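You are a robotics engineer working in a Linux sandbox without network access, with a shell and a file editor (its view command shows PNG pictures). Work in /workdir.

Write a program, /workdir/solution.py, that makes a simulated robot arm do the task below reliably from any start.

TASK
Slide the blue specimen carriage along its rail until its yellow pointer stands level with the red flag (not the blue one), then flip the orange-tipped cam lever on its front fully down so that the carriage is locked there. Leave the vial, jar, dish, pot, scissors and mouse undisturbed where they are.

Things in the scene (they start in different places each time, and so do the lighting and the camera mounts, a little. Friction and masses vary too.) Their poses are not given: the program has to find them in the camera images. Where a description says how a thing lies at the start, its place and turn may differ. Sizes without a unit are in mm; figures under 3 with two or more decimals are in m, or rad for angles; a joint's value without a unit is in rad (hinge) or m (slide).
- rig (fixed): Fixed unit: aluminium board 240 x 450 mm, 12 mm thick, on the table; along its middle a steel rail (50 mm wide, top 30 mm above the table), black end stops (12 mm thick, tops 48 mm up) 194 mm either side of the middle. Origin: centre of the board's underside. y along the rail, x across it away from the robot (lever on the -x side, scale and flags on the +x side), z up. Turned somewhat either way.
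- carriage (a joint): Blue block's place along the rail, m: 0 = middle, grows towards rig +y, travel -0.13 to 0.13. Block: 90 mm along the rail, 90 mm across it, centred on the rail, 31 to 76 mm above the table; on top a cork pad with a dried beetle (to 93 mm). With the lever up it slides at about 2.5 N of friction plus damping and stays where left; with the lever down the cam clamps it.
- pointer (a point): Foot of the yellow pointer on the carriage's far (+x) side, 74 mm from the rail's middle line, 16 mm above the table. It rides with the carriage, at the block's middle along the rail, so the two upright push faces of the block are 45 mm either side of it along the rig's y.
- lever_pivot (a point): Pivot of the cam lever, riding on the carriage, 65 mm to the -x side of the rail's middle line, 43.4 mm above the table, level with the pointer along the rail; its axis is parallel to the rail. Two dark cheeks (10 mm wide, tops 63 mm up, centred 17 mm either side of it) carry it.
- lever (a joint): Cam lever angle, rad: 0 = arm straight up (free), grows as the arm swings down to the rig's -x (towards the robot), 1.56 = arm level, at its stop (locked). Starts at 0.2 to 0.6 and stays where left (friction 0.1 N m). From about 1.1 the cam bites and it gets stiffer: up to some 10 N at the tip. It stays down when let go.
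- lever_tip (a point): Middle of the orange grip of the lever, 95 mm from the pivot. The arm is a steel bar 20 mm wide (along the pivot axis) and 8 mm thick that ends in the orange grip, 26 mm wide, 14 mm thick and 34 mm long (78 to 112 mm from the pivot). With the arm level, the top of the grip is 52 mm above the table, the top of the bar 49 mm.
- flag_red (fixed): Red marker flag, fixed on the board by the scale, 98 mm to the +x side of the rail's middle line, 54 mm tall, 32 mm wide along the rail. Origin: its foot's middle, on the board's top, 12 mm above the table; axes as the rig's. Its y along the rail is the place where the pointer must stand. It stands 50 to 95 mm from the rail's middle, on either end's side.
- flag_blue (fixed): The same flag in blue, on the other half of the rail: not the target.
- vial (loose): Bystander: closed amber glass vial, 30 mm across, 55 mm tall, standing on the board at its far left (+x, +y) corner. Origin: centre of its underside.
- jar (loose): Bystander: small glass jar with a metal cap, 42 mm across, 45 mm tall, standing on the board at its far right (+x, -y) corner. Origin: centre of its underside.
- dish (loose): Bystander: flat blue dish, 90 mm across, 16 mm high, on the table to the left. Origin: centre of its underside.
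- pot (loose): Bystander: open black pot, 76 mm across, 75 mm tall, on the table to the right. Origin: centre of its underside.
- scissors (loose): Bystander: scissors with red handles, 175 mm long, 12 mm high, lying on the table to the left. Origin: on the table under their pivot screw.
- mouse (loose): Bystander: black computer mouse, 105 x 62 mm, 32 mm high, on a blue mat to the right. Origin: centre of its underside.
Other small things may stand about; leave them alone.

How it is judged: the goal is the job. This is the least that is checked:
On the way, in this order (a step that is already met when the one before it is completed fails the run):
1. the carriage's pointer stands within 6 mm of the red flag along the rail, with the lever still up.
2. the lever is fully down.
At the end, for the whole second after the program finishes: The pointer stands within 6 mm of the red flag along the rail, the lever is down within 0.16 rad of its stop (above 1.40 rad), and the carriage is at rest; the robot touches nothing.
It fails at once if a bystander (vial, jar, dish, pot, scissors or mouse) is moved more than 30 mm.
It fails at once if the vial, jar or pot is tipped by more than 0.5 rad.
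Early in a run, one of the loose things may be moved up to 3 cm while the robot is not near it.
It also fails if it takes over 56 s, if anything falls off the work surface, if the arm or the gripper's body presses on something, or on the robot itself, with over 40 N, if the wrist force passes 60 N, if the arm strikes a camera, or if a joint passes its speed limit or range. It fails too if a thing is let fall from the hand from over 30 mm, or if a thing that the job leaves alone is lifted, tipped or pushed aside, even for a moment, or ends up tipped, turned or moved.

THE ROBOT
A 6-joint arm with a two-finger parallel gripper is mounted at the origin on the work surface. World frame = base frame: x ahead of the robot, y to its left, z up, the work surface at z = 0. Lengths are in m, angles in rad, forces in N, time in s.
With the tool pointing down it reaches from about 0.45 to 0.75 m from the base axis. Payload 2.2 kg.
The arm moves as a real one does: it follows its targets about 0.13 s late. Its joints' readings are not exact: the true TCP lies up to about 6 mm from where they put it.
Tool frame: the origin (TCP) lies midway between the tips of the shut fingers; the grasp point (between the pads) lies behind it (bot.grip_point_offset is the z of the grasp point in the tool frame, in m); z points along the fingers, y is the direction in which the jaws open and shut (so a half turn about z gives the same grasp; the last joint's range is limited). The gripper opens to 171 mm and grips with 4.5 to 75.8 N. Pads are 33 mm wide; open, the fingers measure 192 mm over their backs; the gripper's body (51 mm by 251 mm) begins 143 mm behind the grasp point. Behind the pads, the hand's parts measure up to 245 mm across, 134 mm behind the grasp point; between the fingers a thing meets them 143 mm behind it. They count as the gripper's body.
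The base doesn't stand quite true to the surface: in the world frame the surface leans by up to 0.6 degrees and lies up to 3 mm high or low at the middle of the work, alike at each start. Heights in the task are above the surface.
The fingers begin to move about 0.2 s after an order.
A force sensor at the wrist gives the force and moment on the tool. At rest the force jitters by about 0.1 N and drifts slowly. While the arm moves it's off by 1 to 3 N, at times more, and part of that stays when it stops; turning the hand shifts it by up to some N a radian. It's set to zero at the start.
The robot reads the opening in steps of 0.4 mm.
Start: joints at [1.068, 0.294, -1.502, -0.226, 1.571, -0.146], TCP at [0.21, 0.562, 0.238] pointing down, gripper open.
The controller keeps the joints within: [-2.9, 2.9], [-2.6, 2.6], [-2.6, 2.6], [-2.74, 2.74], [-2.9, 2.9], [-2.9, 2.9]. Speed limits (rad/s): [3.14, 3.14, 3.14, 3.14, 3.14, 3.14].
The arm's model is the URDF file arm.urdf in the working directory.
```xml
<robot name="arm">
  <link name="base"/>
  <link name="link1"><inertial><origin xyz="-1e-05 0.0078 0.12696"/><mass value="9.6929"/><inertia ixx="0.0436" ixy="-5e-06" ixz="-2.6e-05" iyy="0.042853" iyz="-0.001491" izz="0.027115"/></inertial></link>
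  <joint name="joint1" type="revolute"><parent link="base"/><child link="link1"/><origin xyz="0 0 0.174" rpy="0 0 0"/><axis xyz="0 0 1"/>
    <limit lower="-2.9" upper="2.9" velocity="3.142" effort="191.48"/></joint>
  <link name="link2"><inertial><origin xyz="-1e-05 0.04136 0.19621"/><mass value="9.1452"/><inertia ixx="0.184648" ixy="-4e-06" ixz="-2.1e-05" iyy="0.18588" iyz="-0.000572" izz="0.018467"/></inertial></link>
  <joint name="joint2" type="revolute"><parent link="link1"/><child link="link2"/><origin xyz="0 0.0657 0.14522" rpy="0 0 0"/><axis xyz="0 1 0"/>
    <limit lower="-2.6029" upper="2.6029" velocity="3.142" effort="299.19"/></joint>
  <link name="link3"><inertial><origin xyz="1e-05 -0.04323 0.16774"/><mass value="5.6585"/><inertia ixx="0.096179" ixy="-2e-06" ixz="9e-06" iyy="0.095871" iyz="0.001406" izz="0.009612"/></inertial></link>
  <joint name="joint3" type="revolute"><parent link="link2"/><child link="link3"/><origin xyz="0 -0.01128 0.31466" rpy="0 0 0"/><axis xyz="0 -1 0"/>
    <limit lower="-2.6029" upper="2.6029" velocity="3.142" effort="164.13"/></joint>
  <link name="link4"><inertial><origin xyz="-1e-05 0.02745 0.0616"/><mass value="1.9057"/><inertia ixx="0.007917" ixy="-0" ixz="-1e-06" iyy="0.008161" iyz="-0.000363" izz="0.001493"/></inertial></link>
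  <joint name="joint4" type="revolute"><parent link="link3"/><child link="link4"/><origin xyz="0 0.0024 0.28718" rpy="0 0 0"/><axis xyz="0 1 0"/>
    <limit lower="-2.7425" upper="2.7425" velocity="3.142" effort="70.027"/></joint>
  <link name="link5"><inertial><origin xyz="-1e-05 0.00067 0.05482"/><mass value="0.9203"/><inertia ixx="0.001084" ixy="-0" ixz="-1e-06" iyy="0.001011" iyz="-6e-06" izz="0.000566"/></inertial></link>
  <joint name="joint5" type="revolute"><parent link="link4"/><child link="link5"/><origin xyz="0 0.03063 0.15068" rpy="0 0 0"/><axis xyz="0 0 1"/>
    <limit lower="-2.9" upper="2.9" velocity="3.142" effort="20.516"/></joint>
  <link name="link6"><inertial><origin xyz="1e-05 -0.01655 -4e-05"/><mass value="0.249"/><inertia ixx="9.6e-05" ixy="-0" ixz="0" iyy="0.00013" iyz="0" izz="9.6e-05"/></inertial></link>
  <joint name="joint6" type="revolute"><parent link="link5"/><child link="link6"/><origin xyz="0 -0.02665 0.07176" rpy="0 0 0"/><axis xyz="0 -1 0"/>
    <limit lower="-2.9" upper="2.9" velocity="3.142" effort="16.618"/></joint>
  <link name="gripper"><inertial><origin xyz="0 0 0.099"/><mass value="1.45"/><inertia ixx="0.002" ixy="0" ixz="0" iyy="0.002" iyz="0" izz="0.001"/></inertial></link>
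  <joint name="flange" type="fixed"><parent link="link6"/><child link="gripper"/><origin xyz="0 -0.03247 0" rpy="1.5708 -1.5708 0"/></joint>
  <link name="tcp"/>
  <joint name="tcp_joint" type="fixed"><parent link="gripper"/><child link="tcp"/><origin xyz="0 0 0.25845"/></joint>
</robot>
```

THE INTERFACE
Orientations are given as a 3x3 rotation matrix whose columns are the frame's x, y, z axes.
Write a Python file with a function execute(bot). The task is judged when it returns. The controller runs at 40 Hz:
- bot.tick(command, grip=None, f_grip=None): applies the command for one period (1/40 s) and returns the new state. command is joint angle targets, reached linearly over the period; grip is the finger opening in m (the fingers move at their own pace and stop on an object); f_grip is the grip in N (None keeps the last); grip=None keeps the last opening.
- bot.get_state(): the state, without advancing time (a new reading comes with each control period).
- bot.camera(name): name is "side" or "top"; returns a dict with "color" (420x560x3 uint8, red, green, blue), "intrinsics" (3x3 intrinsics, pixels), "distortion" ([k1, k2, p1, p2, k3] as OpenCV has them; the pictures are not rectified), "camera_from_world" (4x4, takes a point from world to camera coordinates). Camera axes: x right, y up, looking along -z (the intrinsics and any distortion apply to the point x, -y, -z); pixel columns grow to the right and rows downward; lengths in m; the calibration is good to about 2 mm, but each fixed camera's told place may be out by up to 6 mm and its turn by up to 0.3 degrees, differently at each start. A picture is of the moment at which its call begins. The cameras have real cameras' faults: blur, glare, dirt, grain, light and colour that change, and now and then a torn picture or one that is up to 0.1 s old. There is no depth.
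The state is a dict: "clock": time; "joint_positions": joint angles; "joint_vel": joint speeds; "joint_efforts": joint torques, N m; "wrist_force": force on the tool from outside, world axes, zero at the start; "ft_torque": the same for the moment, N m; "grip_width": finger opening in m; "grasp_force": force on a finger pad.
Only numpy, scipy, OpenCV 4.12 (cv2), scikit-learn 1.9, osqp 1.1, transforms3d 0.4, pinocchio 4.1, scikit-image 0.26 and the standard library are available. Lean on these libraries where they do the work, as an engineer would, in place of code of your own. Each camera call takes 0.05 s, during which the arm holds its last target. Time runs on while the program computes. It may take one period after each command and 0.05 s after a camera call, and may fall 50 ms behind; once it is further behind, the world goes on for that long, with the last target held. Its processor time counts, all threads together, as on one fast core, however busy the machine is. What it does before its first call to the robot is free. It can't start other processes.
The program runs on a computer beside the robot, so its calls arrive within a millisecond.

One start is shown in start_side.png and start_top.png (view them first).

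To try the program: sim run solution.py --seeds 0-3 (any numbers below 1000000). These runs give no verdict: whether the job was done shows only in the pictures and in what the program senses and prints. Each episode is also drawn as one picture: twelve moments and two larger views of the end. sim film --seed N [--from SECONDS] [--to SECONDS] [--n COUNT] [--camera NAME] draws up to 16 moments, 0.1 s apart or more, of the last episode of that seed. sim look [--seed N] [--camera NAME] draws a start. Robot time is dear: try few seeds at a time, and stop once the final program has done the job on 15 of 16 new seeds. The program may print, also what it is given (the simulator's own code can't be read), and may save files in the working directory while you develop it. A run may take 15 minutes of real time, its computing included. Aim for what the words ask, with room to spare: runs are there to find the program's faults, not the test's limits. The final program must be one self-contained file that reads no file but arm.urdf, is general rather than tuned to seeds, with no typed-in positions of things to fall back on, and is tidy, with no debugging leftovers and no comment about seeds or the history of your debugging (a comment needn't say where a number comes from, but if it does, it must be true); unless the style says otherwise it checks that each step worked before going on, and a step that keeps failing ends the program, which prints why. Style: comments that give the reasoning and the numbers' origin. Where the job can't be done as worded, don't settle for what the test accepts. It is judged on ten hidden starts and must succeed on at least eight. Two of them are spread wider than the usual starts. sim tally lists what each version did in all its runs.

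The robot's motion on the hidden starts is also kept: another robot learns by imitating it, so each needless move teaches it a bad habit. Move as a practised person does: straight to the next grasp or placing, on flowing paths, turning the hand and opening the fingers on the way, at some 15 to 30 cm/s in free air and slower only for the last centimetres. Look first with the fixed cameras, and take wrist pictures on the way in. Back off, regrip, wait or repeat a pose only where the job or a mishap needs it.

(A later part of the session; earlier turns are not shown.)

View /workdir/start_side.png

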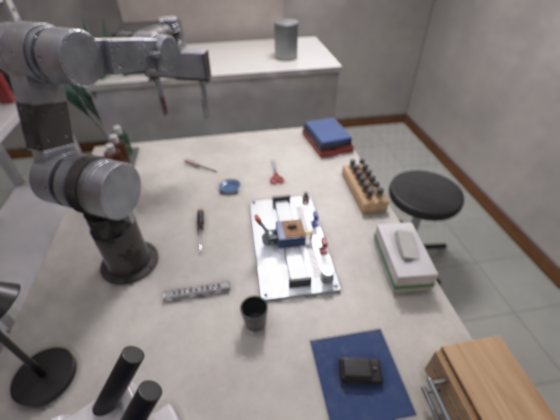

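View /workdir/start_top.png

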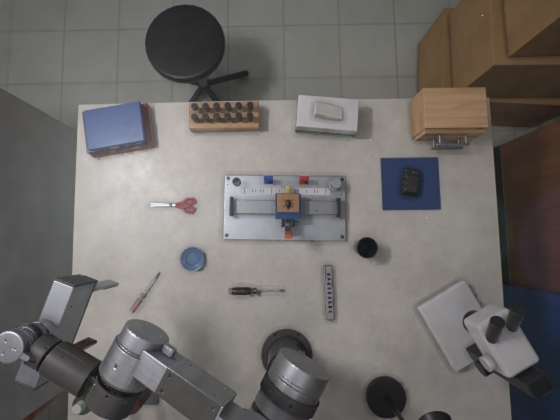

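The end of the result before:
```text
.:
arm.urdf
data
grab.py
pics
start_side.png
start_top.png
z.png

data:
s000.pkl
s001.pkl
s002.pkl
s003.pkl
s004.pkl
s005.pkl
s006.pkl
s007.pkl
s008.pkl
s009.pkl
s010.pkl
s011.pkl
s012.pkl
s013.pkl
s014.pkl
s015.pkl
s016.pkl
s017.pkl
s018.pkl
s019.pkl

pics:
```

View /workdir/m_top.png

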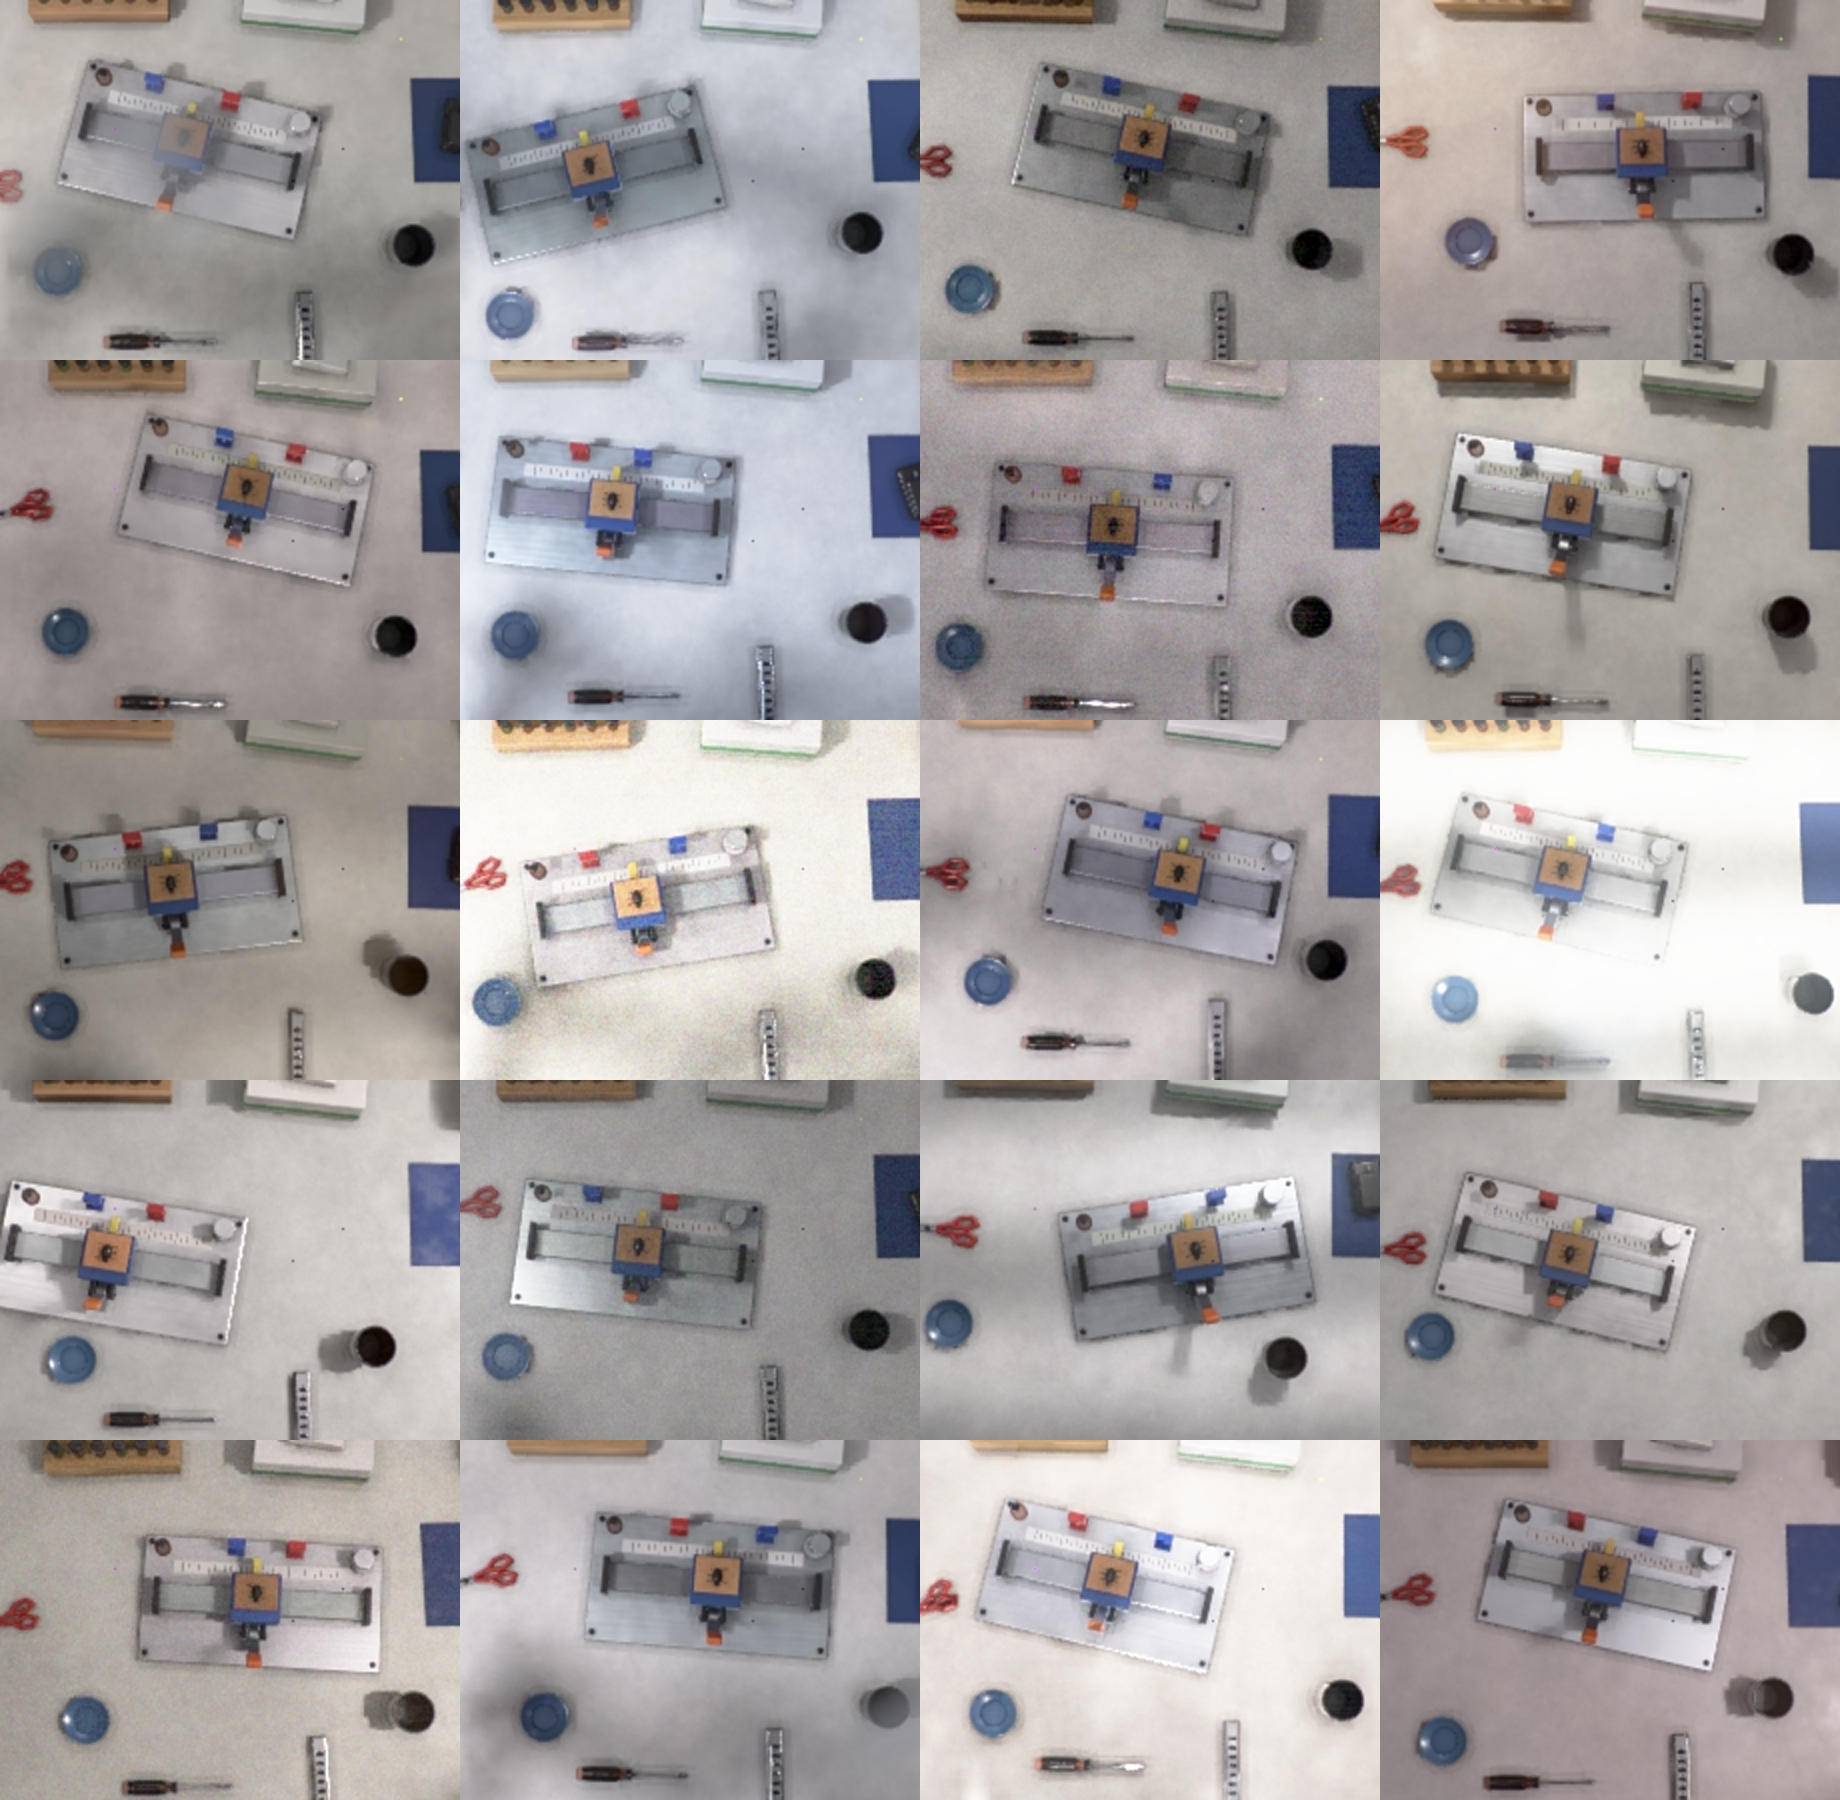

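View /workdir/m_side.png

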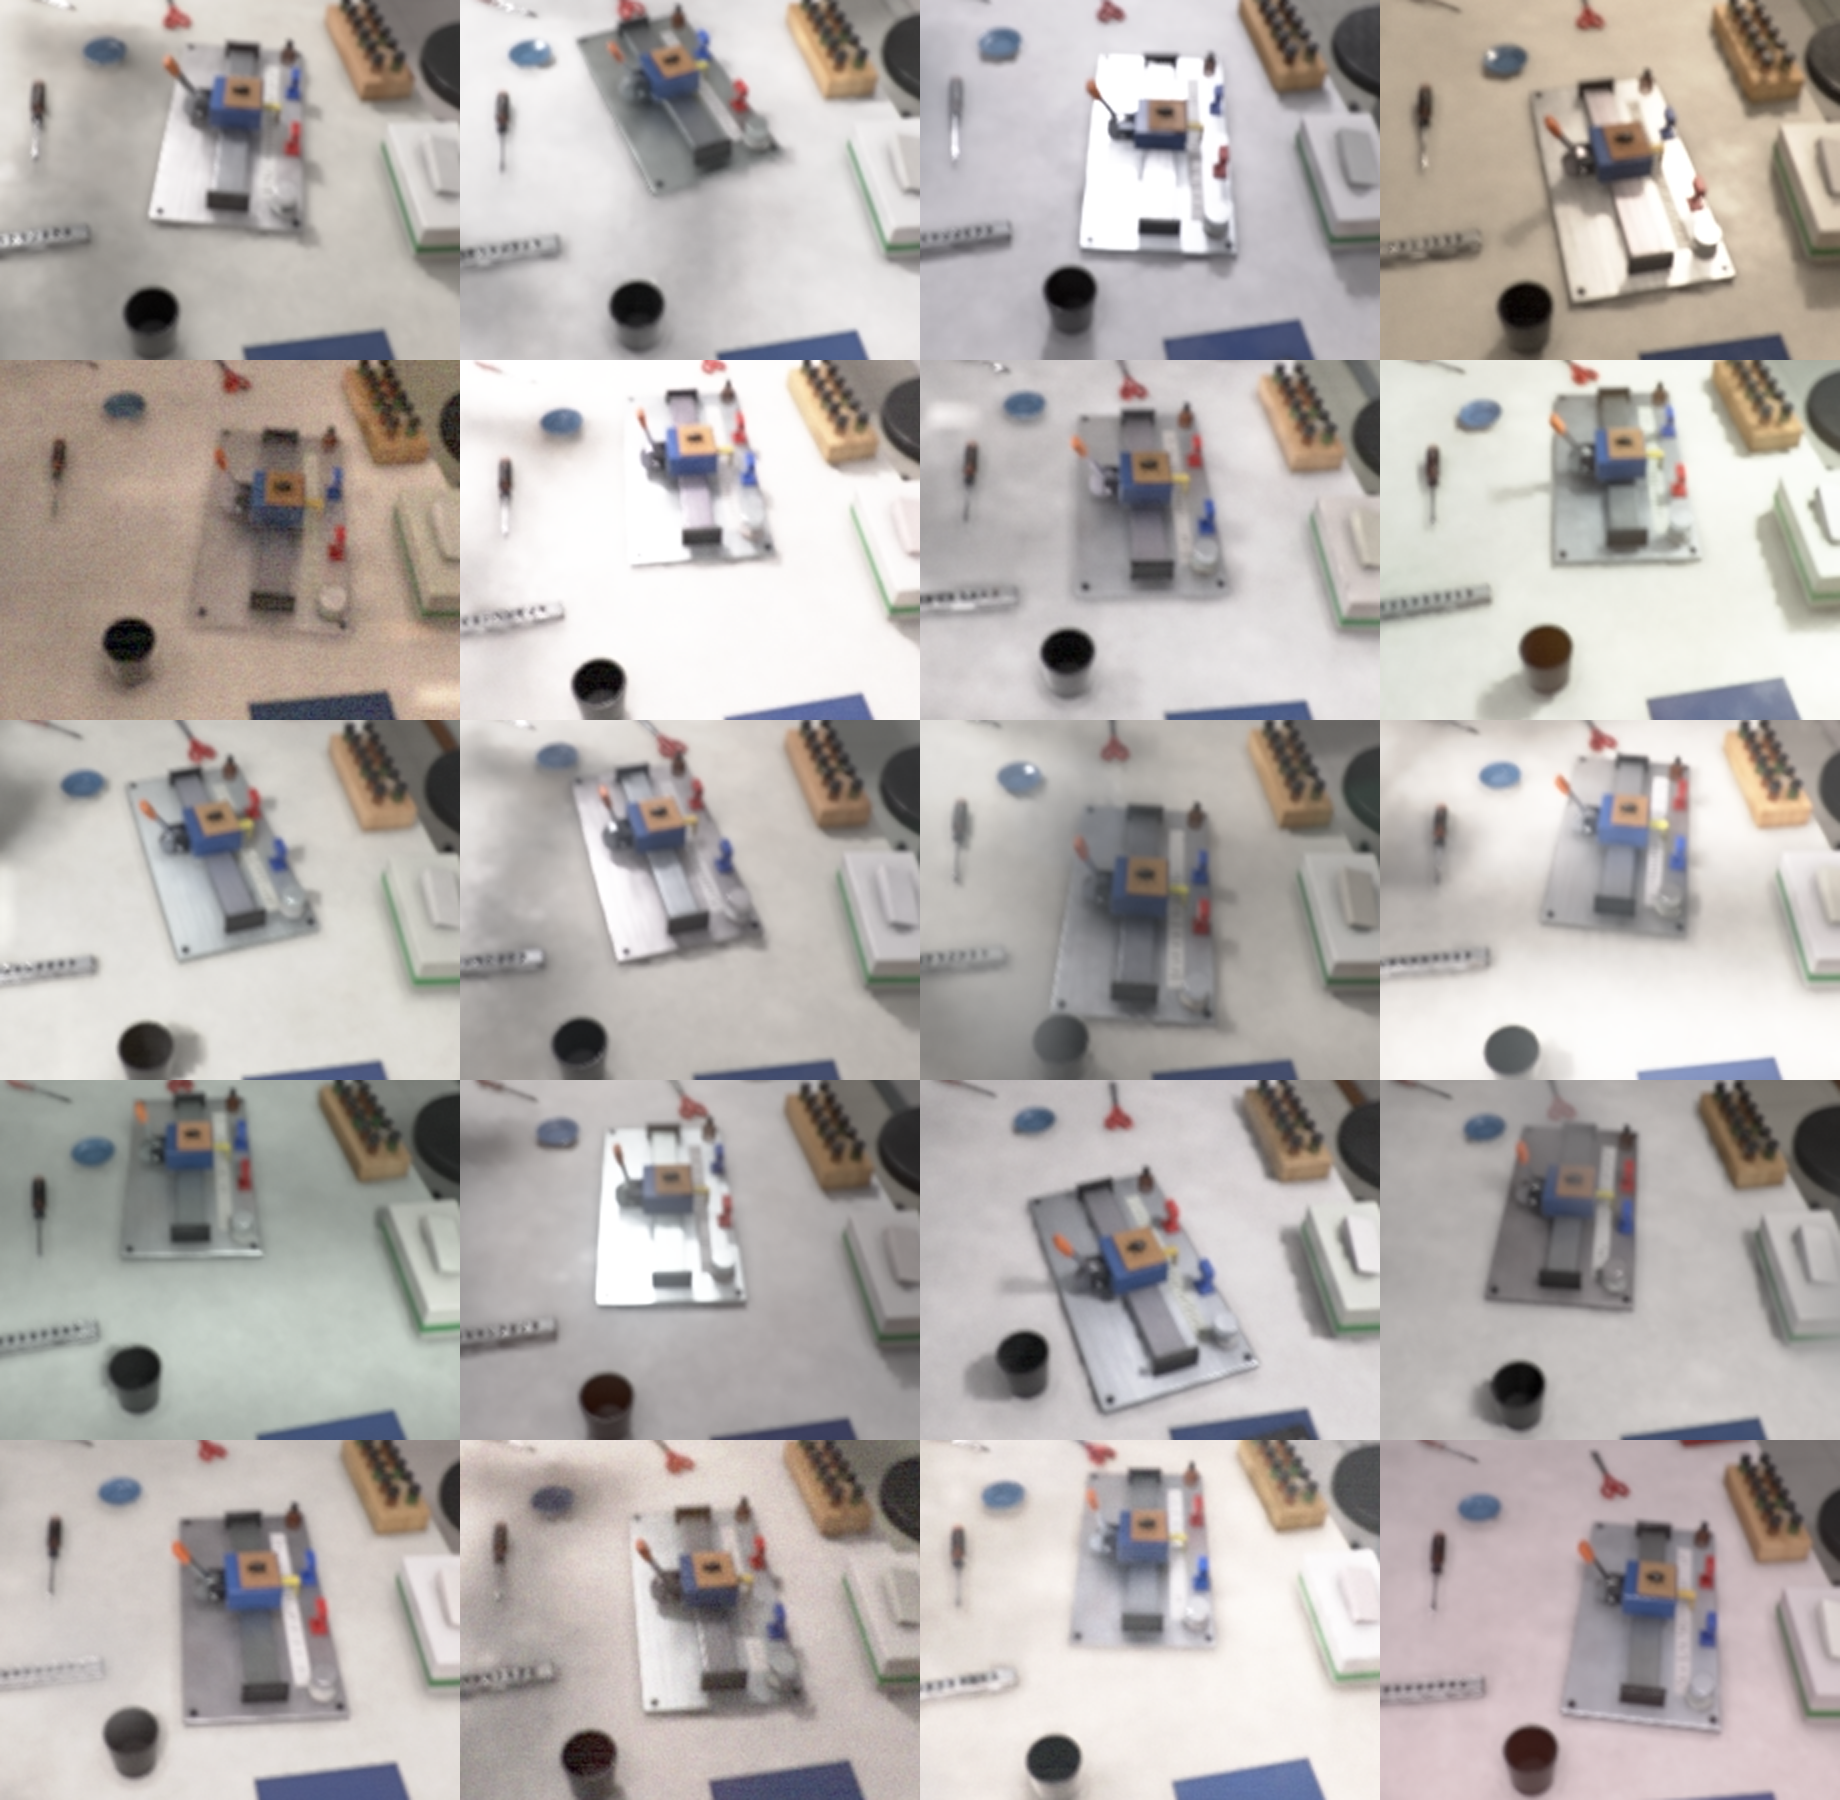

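```bash
cd /workdir; sim look --seed 3; sim film --seed 3 --n 2; sim look --seed 3 --camera foo; ls -la pics; python3 - <<'E'
import pickle,glob,cv2,numpy as np
fs=[f'data/s{i:03d}.pkl' for i in (3,7,14,16,17,8)]
rows=[]
for n,c in (('top',None),('side',None)):
  ims=[]
  for f in fs:
    d=pickle.load(open(f,'rb'))
    im=np.mean([x['color'] for x in d[n]],0).astype(np.uint8)
    r=im.astype(int); y=cv2.GaussianBlur((np.minimum(r[...,0],r[...,1])-r[...,2]-2*abs(r[...,0]-r[...,1])).astype(np.float32),(0,0),1.2)
    sub=y[165:260,230:340] if n=='top' else y[190:300,270:345]
    v,u=np.unravel_index(sub.argmax(),sub.shape); v+=165 if n=='top' else 190; u+=230 if n=='top' else 270
    cr=im[v-18:v+52,u-35:u+35] if n=='top' else im[v-35:v+35,u-52:u+18]
    ims.append(cv2.resize(cr[...,::-1],None,fx=8,fy=8,interpolation=cv2.INTER_CUBIC))
  rows+= [np.hstack(ims[:3]),np.hstack(ims[3:])]
cv2.imwrite('z.png',np.vstack(rows))
E
```

View /workdir/z.png

```text
picture: /workdir/pics/look_1.png
picture: /workdir/pics/part_0_3.png
total 704
drwxr-xr-x 2 agent agent   4096 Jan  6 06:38 .
drwxr-xr-x 4 agent agent   4096 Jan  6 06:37 ..
-rw-r--r-- 1 agent agent 255561 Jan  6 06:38 look_1.png
-rw-r--r-- 1 agent agent 451377 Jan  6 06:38 part_0_3.png
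refused: cameras: side, top
```

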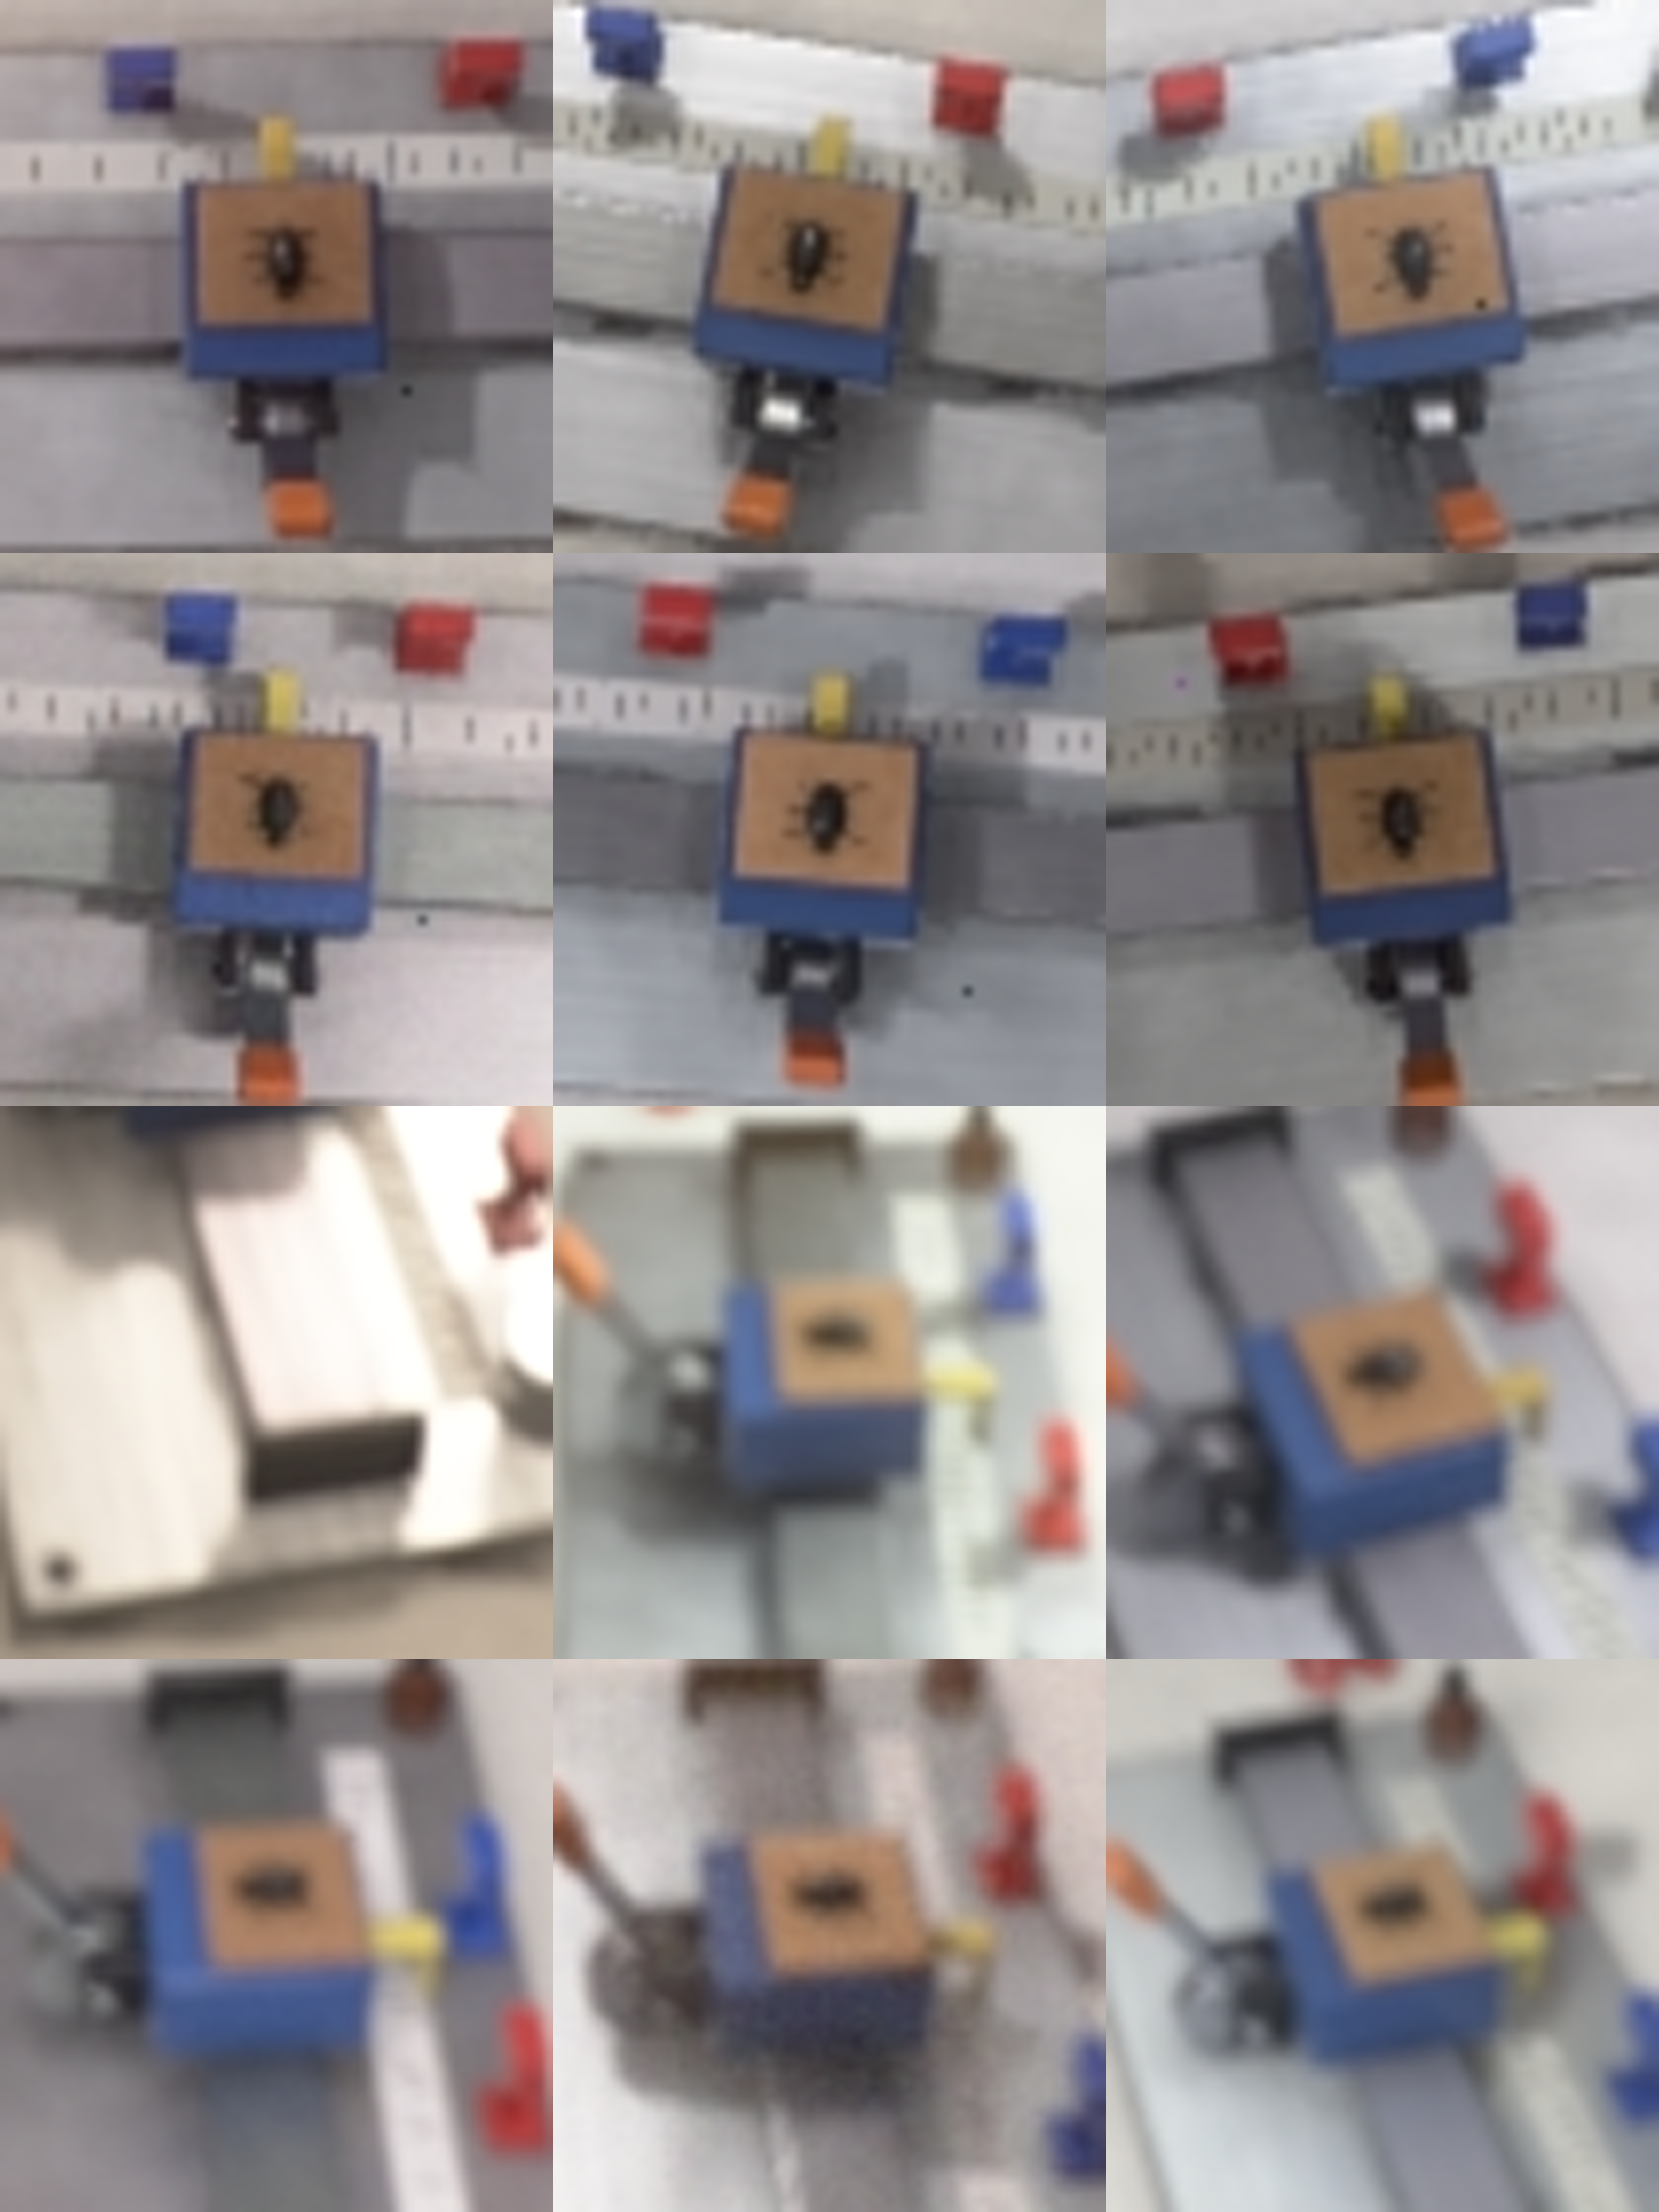

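```bash
cd /workdir; cat > vis.py <<'E'
import numpy as np, cv2
from scipy.optimize import least_squares
CORN=np.array([[i,j,k] for i in(-1,1) for j in(-1,1) for k in(-1,1)],float)
def rz(a): c,s=np.cos(a),np.sin(a); return np.array([[c,-s,0],[s,c,0],[0,0,1]])
class View:
    def __init__(s,shots):
        c=shots[0]; s.K=c['intrinsics']; s.D=np.asarray(c['distortion'],float)
        T=np.diag([1,-1,-1,1.])@c['camera_from_world']; s.rv=cv2.Rodrigues(T[:3,:3])[0]; s.t=T[:3,3].copy()
        s.rgb=np.median([x['color'] for x in shots],0).astype(np.float32)
        mid=s.rgb[120:320,150:410].reshape(-1,3); w=np.median(mid,0)
        im=s.rgb/w
        s.ch=np.dstack([im[...,0]-im[...,1],(im[...,0]+im[...,1])/2-im[...,2]])
    def proj(s,P):
        return cv2.projectPoints(np.asarray(P,float).reshape(-1,1,3),s.rv,s.t,s.K,s.D)[0].reshape(np.shape(P)[:-1]+(2,))
def box(x0,x1,hy,z0,z1,y=0): return (np.array([(x0+x1)/2,y,(z0+z1)/2])+CORN*[(x1-x0)/2,hy,(z1-z0)/2])
DIM=dict(fx=12,fy=14,fz=20,hx=5,hz=48,post=4,px=78,py=6,pz0=44,pz1=50,cx0=-24,cx1=42,cy=40,cz=80,bx=9,bl=17,bw=7,nx=3,ny=3,hx0=0)
def parts(p,D):
    x,y,yaw,dr,db,th=p[:6]; L=[]
    for n,d in(('red',dr),('blue',db)):
        d=d*1000
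        L+=[(n+'f',box(98-D['fx'],98+D['fx'],D['fy'],12,D['fz'],d)),(n+'h',box(98-D['post'],98+D['post'],D['post'],D['fz'],D['hz'],d)),(n+'h',box(98+D['hx0']-D['hx'],98+D['hx0']+D['hx'],16,D['hz'],66,d))]
    L+=[('needle',box(74-D['nx'],74+D['nx'],D['ny'],16,D['pz0'])),('ptr',box(45,D['px'],D['py'],D['pz0'],D['pz1'])),('side',box(-45,45,45,31,76)),('top',box(-45,45,45,76,76)),
        ('cork',box(D['cx0'],D['cx1'],D['cy'],76,D['cz'])),('bug',box(D['bx']-D['bl'],D['bx']+D['bl'],D['bw'],86,86))]
    g=box(-7,7,13,78,112); c,s=np.cos(th),np.sin(th)
    L+=[('grip',g@np.array([[c,0,-s],[0,1,0],[s,0,c]]).T+[-65,0,43.4])]
    return [n for n,_ in L],np.array([b for _,b in L])*1e-3@rz(yaw).T+[x,y,0]
def cover(uv,shape):
    h=cv2.convexHull(uv.astype(np.float32),returnPoints=False)[:,0]; h=uv[h]
    lo=np.clip(np.floor(h.min(0)).astype(int)-1,0,None); hi=np.minimum(np.ceil(h.max(0)).astype(int)+2,shape[::-1]); hi=np.maximum(hi,lo)
    e=np.roll(h,-1,0)-h; e/=np.linalg.norm(e,axis=1)[:,None]+1e-9
    U=np.arange(lo[0],hi[0])[None,None,:]-h[:,0,None,None]; V=np.arange(lo[1],hi[1])[None,:,None]-h[:,1,None,None]
    d=(e[:,0,None,None]*V-e[:,1,None,None]*U).min(0)
    return np.s_[lo[1]:hi[1],lo[0]:hi[0]],np.clip(d+.5,0,1)
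class Fit:
    def __init__(s,v,p,D,m=4):
        s.v=v; n,B=parts(p,D); uv=v.proj(B); s.lo=np.floor(uv.min((0,1))).astype(int)-m-3; hi=np.ceil(uv.max((0,1))).astype(int)+m+3
        s.img=v.ch[s.lo[1]:hi[1],s.lo[0]:hi[0]]; s.shape=s.img.shape[:2]; s.names=list(dict.fromkeys(n))
        grp=np.zeros((4,)+s.shape,np.uint8)
        for k,q in zip(n,uv-s.lo):
            g=0 if k.startswith('red') else 1 if k.startswith('blue') else 2 if k=='grip' else 3
            sl,c=cover(q,s.shape); grp[g][sl]|=c>0
        grp=np.array([cv2.dilate(g,cv2.getStructuringElement(2,(2*m+1,)*2)) for g in grp])
        s.mask=grp.any(0); lab=grp.argmax(0)[s.mask]; s.bg=np.eye(4)[lab]; s.obs=s.img[s.mask].astype(float)
    def basis(s,p,D,sig):
        n,B=parts(p,D); uv=s.v.proj(B)-s.lo; A=np.zeros(s.shape+(len(s.names),),np.float32)
        for k,q in zip(n,uv):
            sl,c=cover(q,s.shape); A[sl]*=(1-c)[...,None]; A[sl+(s.names.index(k),)]+=c
        A=cv2.GaussianBlur(A,(9,9),sig)
        return np.hstack([A[s.mask],s.bg])
    def res(s,p,D,sig):
        A=s.basis(p,D,sig); s.col=np.linalg.solve(A.T@A+1e-2*np.eye(A.shape[1]),A.T@s.obs); s.model=A@s.col
        return (s.model-s.obs).ravel()
def lm(f,p,h,it=10):
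    p=np.array(p,float); h=np.array(h); r=f(p)
    for i in range(it):
        J=np.stack([f(p+np.diag(h)[k])-r for k in range(len(p))],1)
        st=np.linalg.solve(J.T@J+1e-5*np.eye(len(p)),-J.T@r)
        for a in(1,.4,.1):
            r2=f(p+a*st*h)
            if r2@r2<r@r: break
        else: break
        p=p+a*st*h; r=r2
        if abs(a*st).max()<.3: break
    return p,r
def coarse(v):
    S=.004; xs=np.arange(.30,.90,S); ys=np.arange(-.40,.40,S); G=np.stack(np.meshgrid(xs,ys,[.07],indexing='ij'),-1)[:,:,0]
    uv=v.proj(G).astype(np.float32); R=cv2.remap(v.ch,uv,None,cv2.INTER_LINEAR)
    g=np.arange(-20,21)*S; X,Y=np.meshgrid(g,g,indexing='ij'); best=(-1,)
    for a in np.arange(-.7,.71,.07):
        x=np.cos(a)*X+np.sin(a)*Y; y=-np.sin(a)*X+np.cos(a)*Y; T=np.zeros(X.shape+(2,),np.float32)
        T[(abs(x)<.047)&(abs(y)<.047)]=(-.15,-.4); T[(x>-.024)&(x<.044)&(abs(y)<.04)]=(.3,.35); T[(x>.045)&(x<.078)&(abs(y)<.006)]=(.1,.6)
        m=cv2.matchTemplate(R,cv2.GaussianBlur(T,(0,0),.8),cv2.TM_CCOEFF_NORMED); i,j=np.unravel_index(m.argmax(),m.shape)
        if m[i,j]>best[0]: best=(m[i,j],xs[i+20],ys[j+20],a)
    sc,x,y,a=best
    def samp(P): return cv2.remap(cv2.GaussianBlur(v.ch,(0,0),1.5),v.proj(P@rz(a).T+[x,y,0]).astype(np.float32),None,cv2.INTER_LINEAR)
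    P=np.stack(np.meshgrid(np.arange(.082,.116,.004),np.arange(-.16,.16,.002),[.04],indexing='ij'),-1)[:,:,0]; c=samp(P).reshape(-1,2); P=P.reshape(-1,3)
    r=P[(c@[1,-.3]).argmax()]; b=P[(c@[0,-1]).argmax()]
    th=np.arange(0,1.6,.03); c=samp(np.stack([-.065-.095*np.sin(th),0*th,.0434+.095*np.cos(th)],-1)[None])[0]
    return sc,np.array([x,y,a,r[1],b[1],th[(c@[1,1]).argmax()]])
H=[3e-4,3e-4,3e-3,3e-4,3e-4,6e-3,.05]
E
cat > t1.py <<'E'
from vis import *
import pickle,glob,time
np.set_printoptions(precision=1,suppress=True,linewidth=200)
try: DIM.update(pickle.load(open('dim.pkl','rb')))
except: pass
out=[];ims=[]
U=np.array([1e3,1e3,57.3,1e3,1e3,57.3,1])
for f in sorted(glob.glob('data/s*.pkl')):
    d=pickle.load(open(f,'rb')); t0=time.time(); T=View(d['top']); S=View(d['side']); sc,p0=coarse(T); t1=time.time()
    p=np.r_[p0,.8]; R=[]
    for v in (T,S):
        for rep in range(2):
            F=Fit(v,p,DIM); p,r=lm(lambda q:F.res(q,DIM,q[6]),p,H)
        R.append(p); out.append((v,p)); F.res(p,DIM,p[6])
        m=np.zeros_like(F.img); m[F.mask]=F.model; o=F.img*F.mask[...,None]
        def show(c): return cv2.resize(np.clip(128+200*np.dstack([-c[...,1],-c[...,0]/2+c[...,1]/3,c[...,0]/2+c[...,1]/3]),0,255).astype(np.uint8),(300,300),interpolation=0)
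        ims+=[show(o),show(m),show(2*(o-m))]
    print(f[6:9],'%.2f'%sc,(R[0][:6]-p0)*U[:6],R[0]*U,(R[1]-R[0])*U,'%.2f %.2f'%(t1-t0,time.time()-t1))
pickle.dump(out,open('fits.pkl','wb'))
dd=np.array([(b[1]-a[1])*U for a,b in zip(out[::2],out[1::2])]); print(dd.mean(0),dd.std(0))
cv2.imwrite('z.png',np.vstack([np.hstack(ims[i*6:i*6+6]) for i in (0,3,7,11,14)]))
E
export OMP_NUM_THREADS=1; python3 t1.py
```

View /workdir/z.png

```text
000 0.69 [ 3.2 -4.2  2.  -0.5 -1.5  0.9] [595.2  63.8 -14.  -64.5  80.5  37.    1.3] [-8.8 -0.7  0.5 -3.4 -3.9 -3.7  0.3] 0.58 0.65
001 0.89 [ 2.6  1.3  1.3 -3.2 -5.4  0.6] [542.6 173.3  13.4 -95.2  66.6  23.    1.3] [  4.5 -14.4  -0.3  -0.9  -1.1  -1.1   0.2] 0.47 0.48
002 0.89 [-0.   0.1  0.3  2.1 -2.  -0.8] [596.   -3.9 -11.7 -67.9  80.   31.9   1.3] [-0.6  4.4 -0.2 -3.6 -4.5  1.8  0.3] 0.47 0.73
003 0.92 [ 1.  -0.5 -1.3  6.7  2.5  0.7] [557.  -48.5   2.7 -97.3  62.5  28.2   1.3] [ -1.1  -0.2   2.8  -4.2 -57.2  -2.1   0.1] 0.49 0.68
004 0.90 [-1.  -2.9  4.2 -4.  -3.8 -0.5] [615.  -26.9 -11.9 -76.   60.2  23.6   1.3] [ 1.   0.3  1.  -4.4 -4.8 -1.4  0.2] 0.51 0.33
005 0.88 [ 0.  -2.1  1.  -0.6  0.6 -0.2] [576.  121.9  -7.   73.4 -43.4  15.3   1.3] [-0.2  4.   0.4  0.  -1.8 -0.3  0.2] 0.57 0.32
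006 0.90 [ 0.3  0.8  0.2 -2.4 -0.  -0.2] [544.3  44.8  -3.8  85.6 -82.   32.4   1.4] [ 5.4  8.  -0.  -2.8 -4.5  0.3  0.2] 0.40 0.32
007 0.85 [  2.9  -1.7   4.6  -7.4 -10.6   1.4] [574.9  78.3  -7.4 -59.4 103.4  30.6   1.3] [-2.8  6.3  0.3 -2.1 -2.8 -0.9  0.2] 0.35 0.43
008 0.87 [ 0.9 -0.7 -0.1 -0.8  2.7 -1.5] [540.9  79.3   7.9  61.2 -79.3  32.9   1.4] [-2.8 -4.9 -0.3 -2.7 -3.7 -1.4  0.2] 0.42 0.30
009 0.90 [ 0.3  1.6 -0.4 -2.2 -0.4  0.1] [528.3  81.6   7.6  77.8 -88.4  15.5   1.3] [-12.5   0.5   0.2  -0.8  -1.6  -1.1   0.2] 0.41 0.53
010 0.88 [ 3.3  1.2 -2.   3.5  1.5  0.6] [543.3 -70.8 -10.  -44.5  63.5  21.2   1.3] [-0.9 10.1  0.7 -3.6 -3.8  0.3  0.3] 0.47 0.39
011 0.89 [-0.8 -0.3  2.4 -5.4 -4.  -1.5] [567.2  87.7 -13.7 100.6 -58.   32.9   1.3] [ 8.5  5.9  0.2 -0.7 -3.9  0.2  0.4] 0.37 0.49
012 0.89 [-1.2 -0.5  3.2 -4.9 -8.2 -1.2] [526.8 203.5  -8.8 -70.9  43.8  14.3   1.4] [-8.5  1.3  0.6 -3.5 -4.   0.6  0.3] 0.40 0.36
013 0.86 [ 2.8 -1.6  1.4 -2.1 -3.7  0.8] [538.8  86.4  -6.6 -46.1  98.3  14.6   1.4] [-8.  -1.1  1.  -2.9 -2.2 -0.9  0.1] 0.39 0.47
014 0.93 [ 1.9  0.8 -2.2  4.6  7.1  0.9] [513.9 -95.2   9.9  86.6 -56.9  30.2   1.4] [-0.2 -7.3  0.3 -4.9 -5.1  0.4  0.1] 0.57 0.31
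015 0.84 [ 1.7  0.2 -1.1  1.  -0.2  0.2] [513.7  80.2 -13.1  65.  -42.2  12.3   1.3] [-0.6 -3.8  0.  -2.4 -2.6  0.5  0.4] 0.42 0.38
016 0.88 [ 1.8 -1.1 -0.1  2.3  1.9  0.1] [569.8 -49.1  -4.1 -71.7  37.9  34.5   1.3] [ 3.8  3.   1.  -3.2 -4.6 -0.8  0.3] 0.45 0.30
017 0.91 [ 2.2 -1.3 -0.2  0.8  0.8  0.8] [578.2 -33.3  -4.2  74.8 -85.2  26.6   1.3] [ 4.1 -5.5  0.1 -1.4 -3.5 -0.4  0.1] 0.40 0.28
018 0.91 [-0.3 -1.5 -0.2 -1.   2.5  0.3] [571.7  78.5 -12.3  87.  -77.5  15.8   1.4] [ 0.1  9.7 -0.  -3.  -4.3  1.4  0.2] 0.51 0.38
019 0.91 [ 1.  -0.6 -0.5  1.8  2.1  0.2] [609.   -4.6 -12.6  71.8 -63.9  31.2   1.3] [-1.4 -3.  -0.5 -1.9 -3.3  1.2  0.3] 0.47 0.31
[-1.   0.6  0.4 -2.6 -6.2 -0.4  0.2] [ 5.1  6.   0.7  1.3 11.8  1.3  0.1]
```

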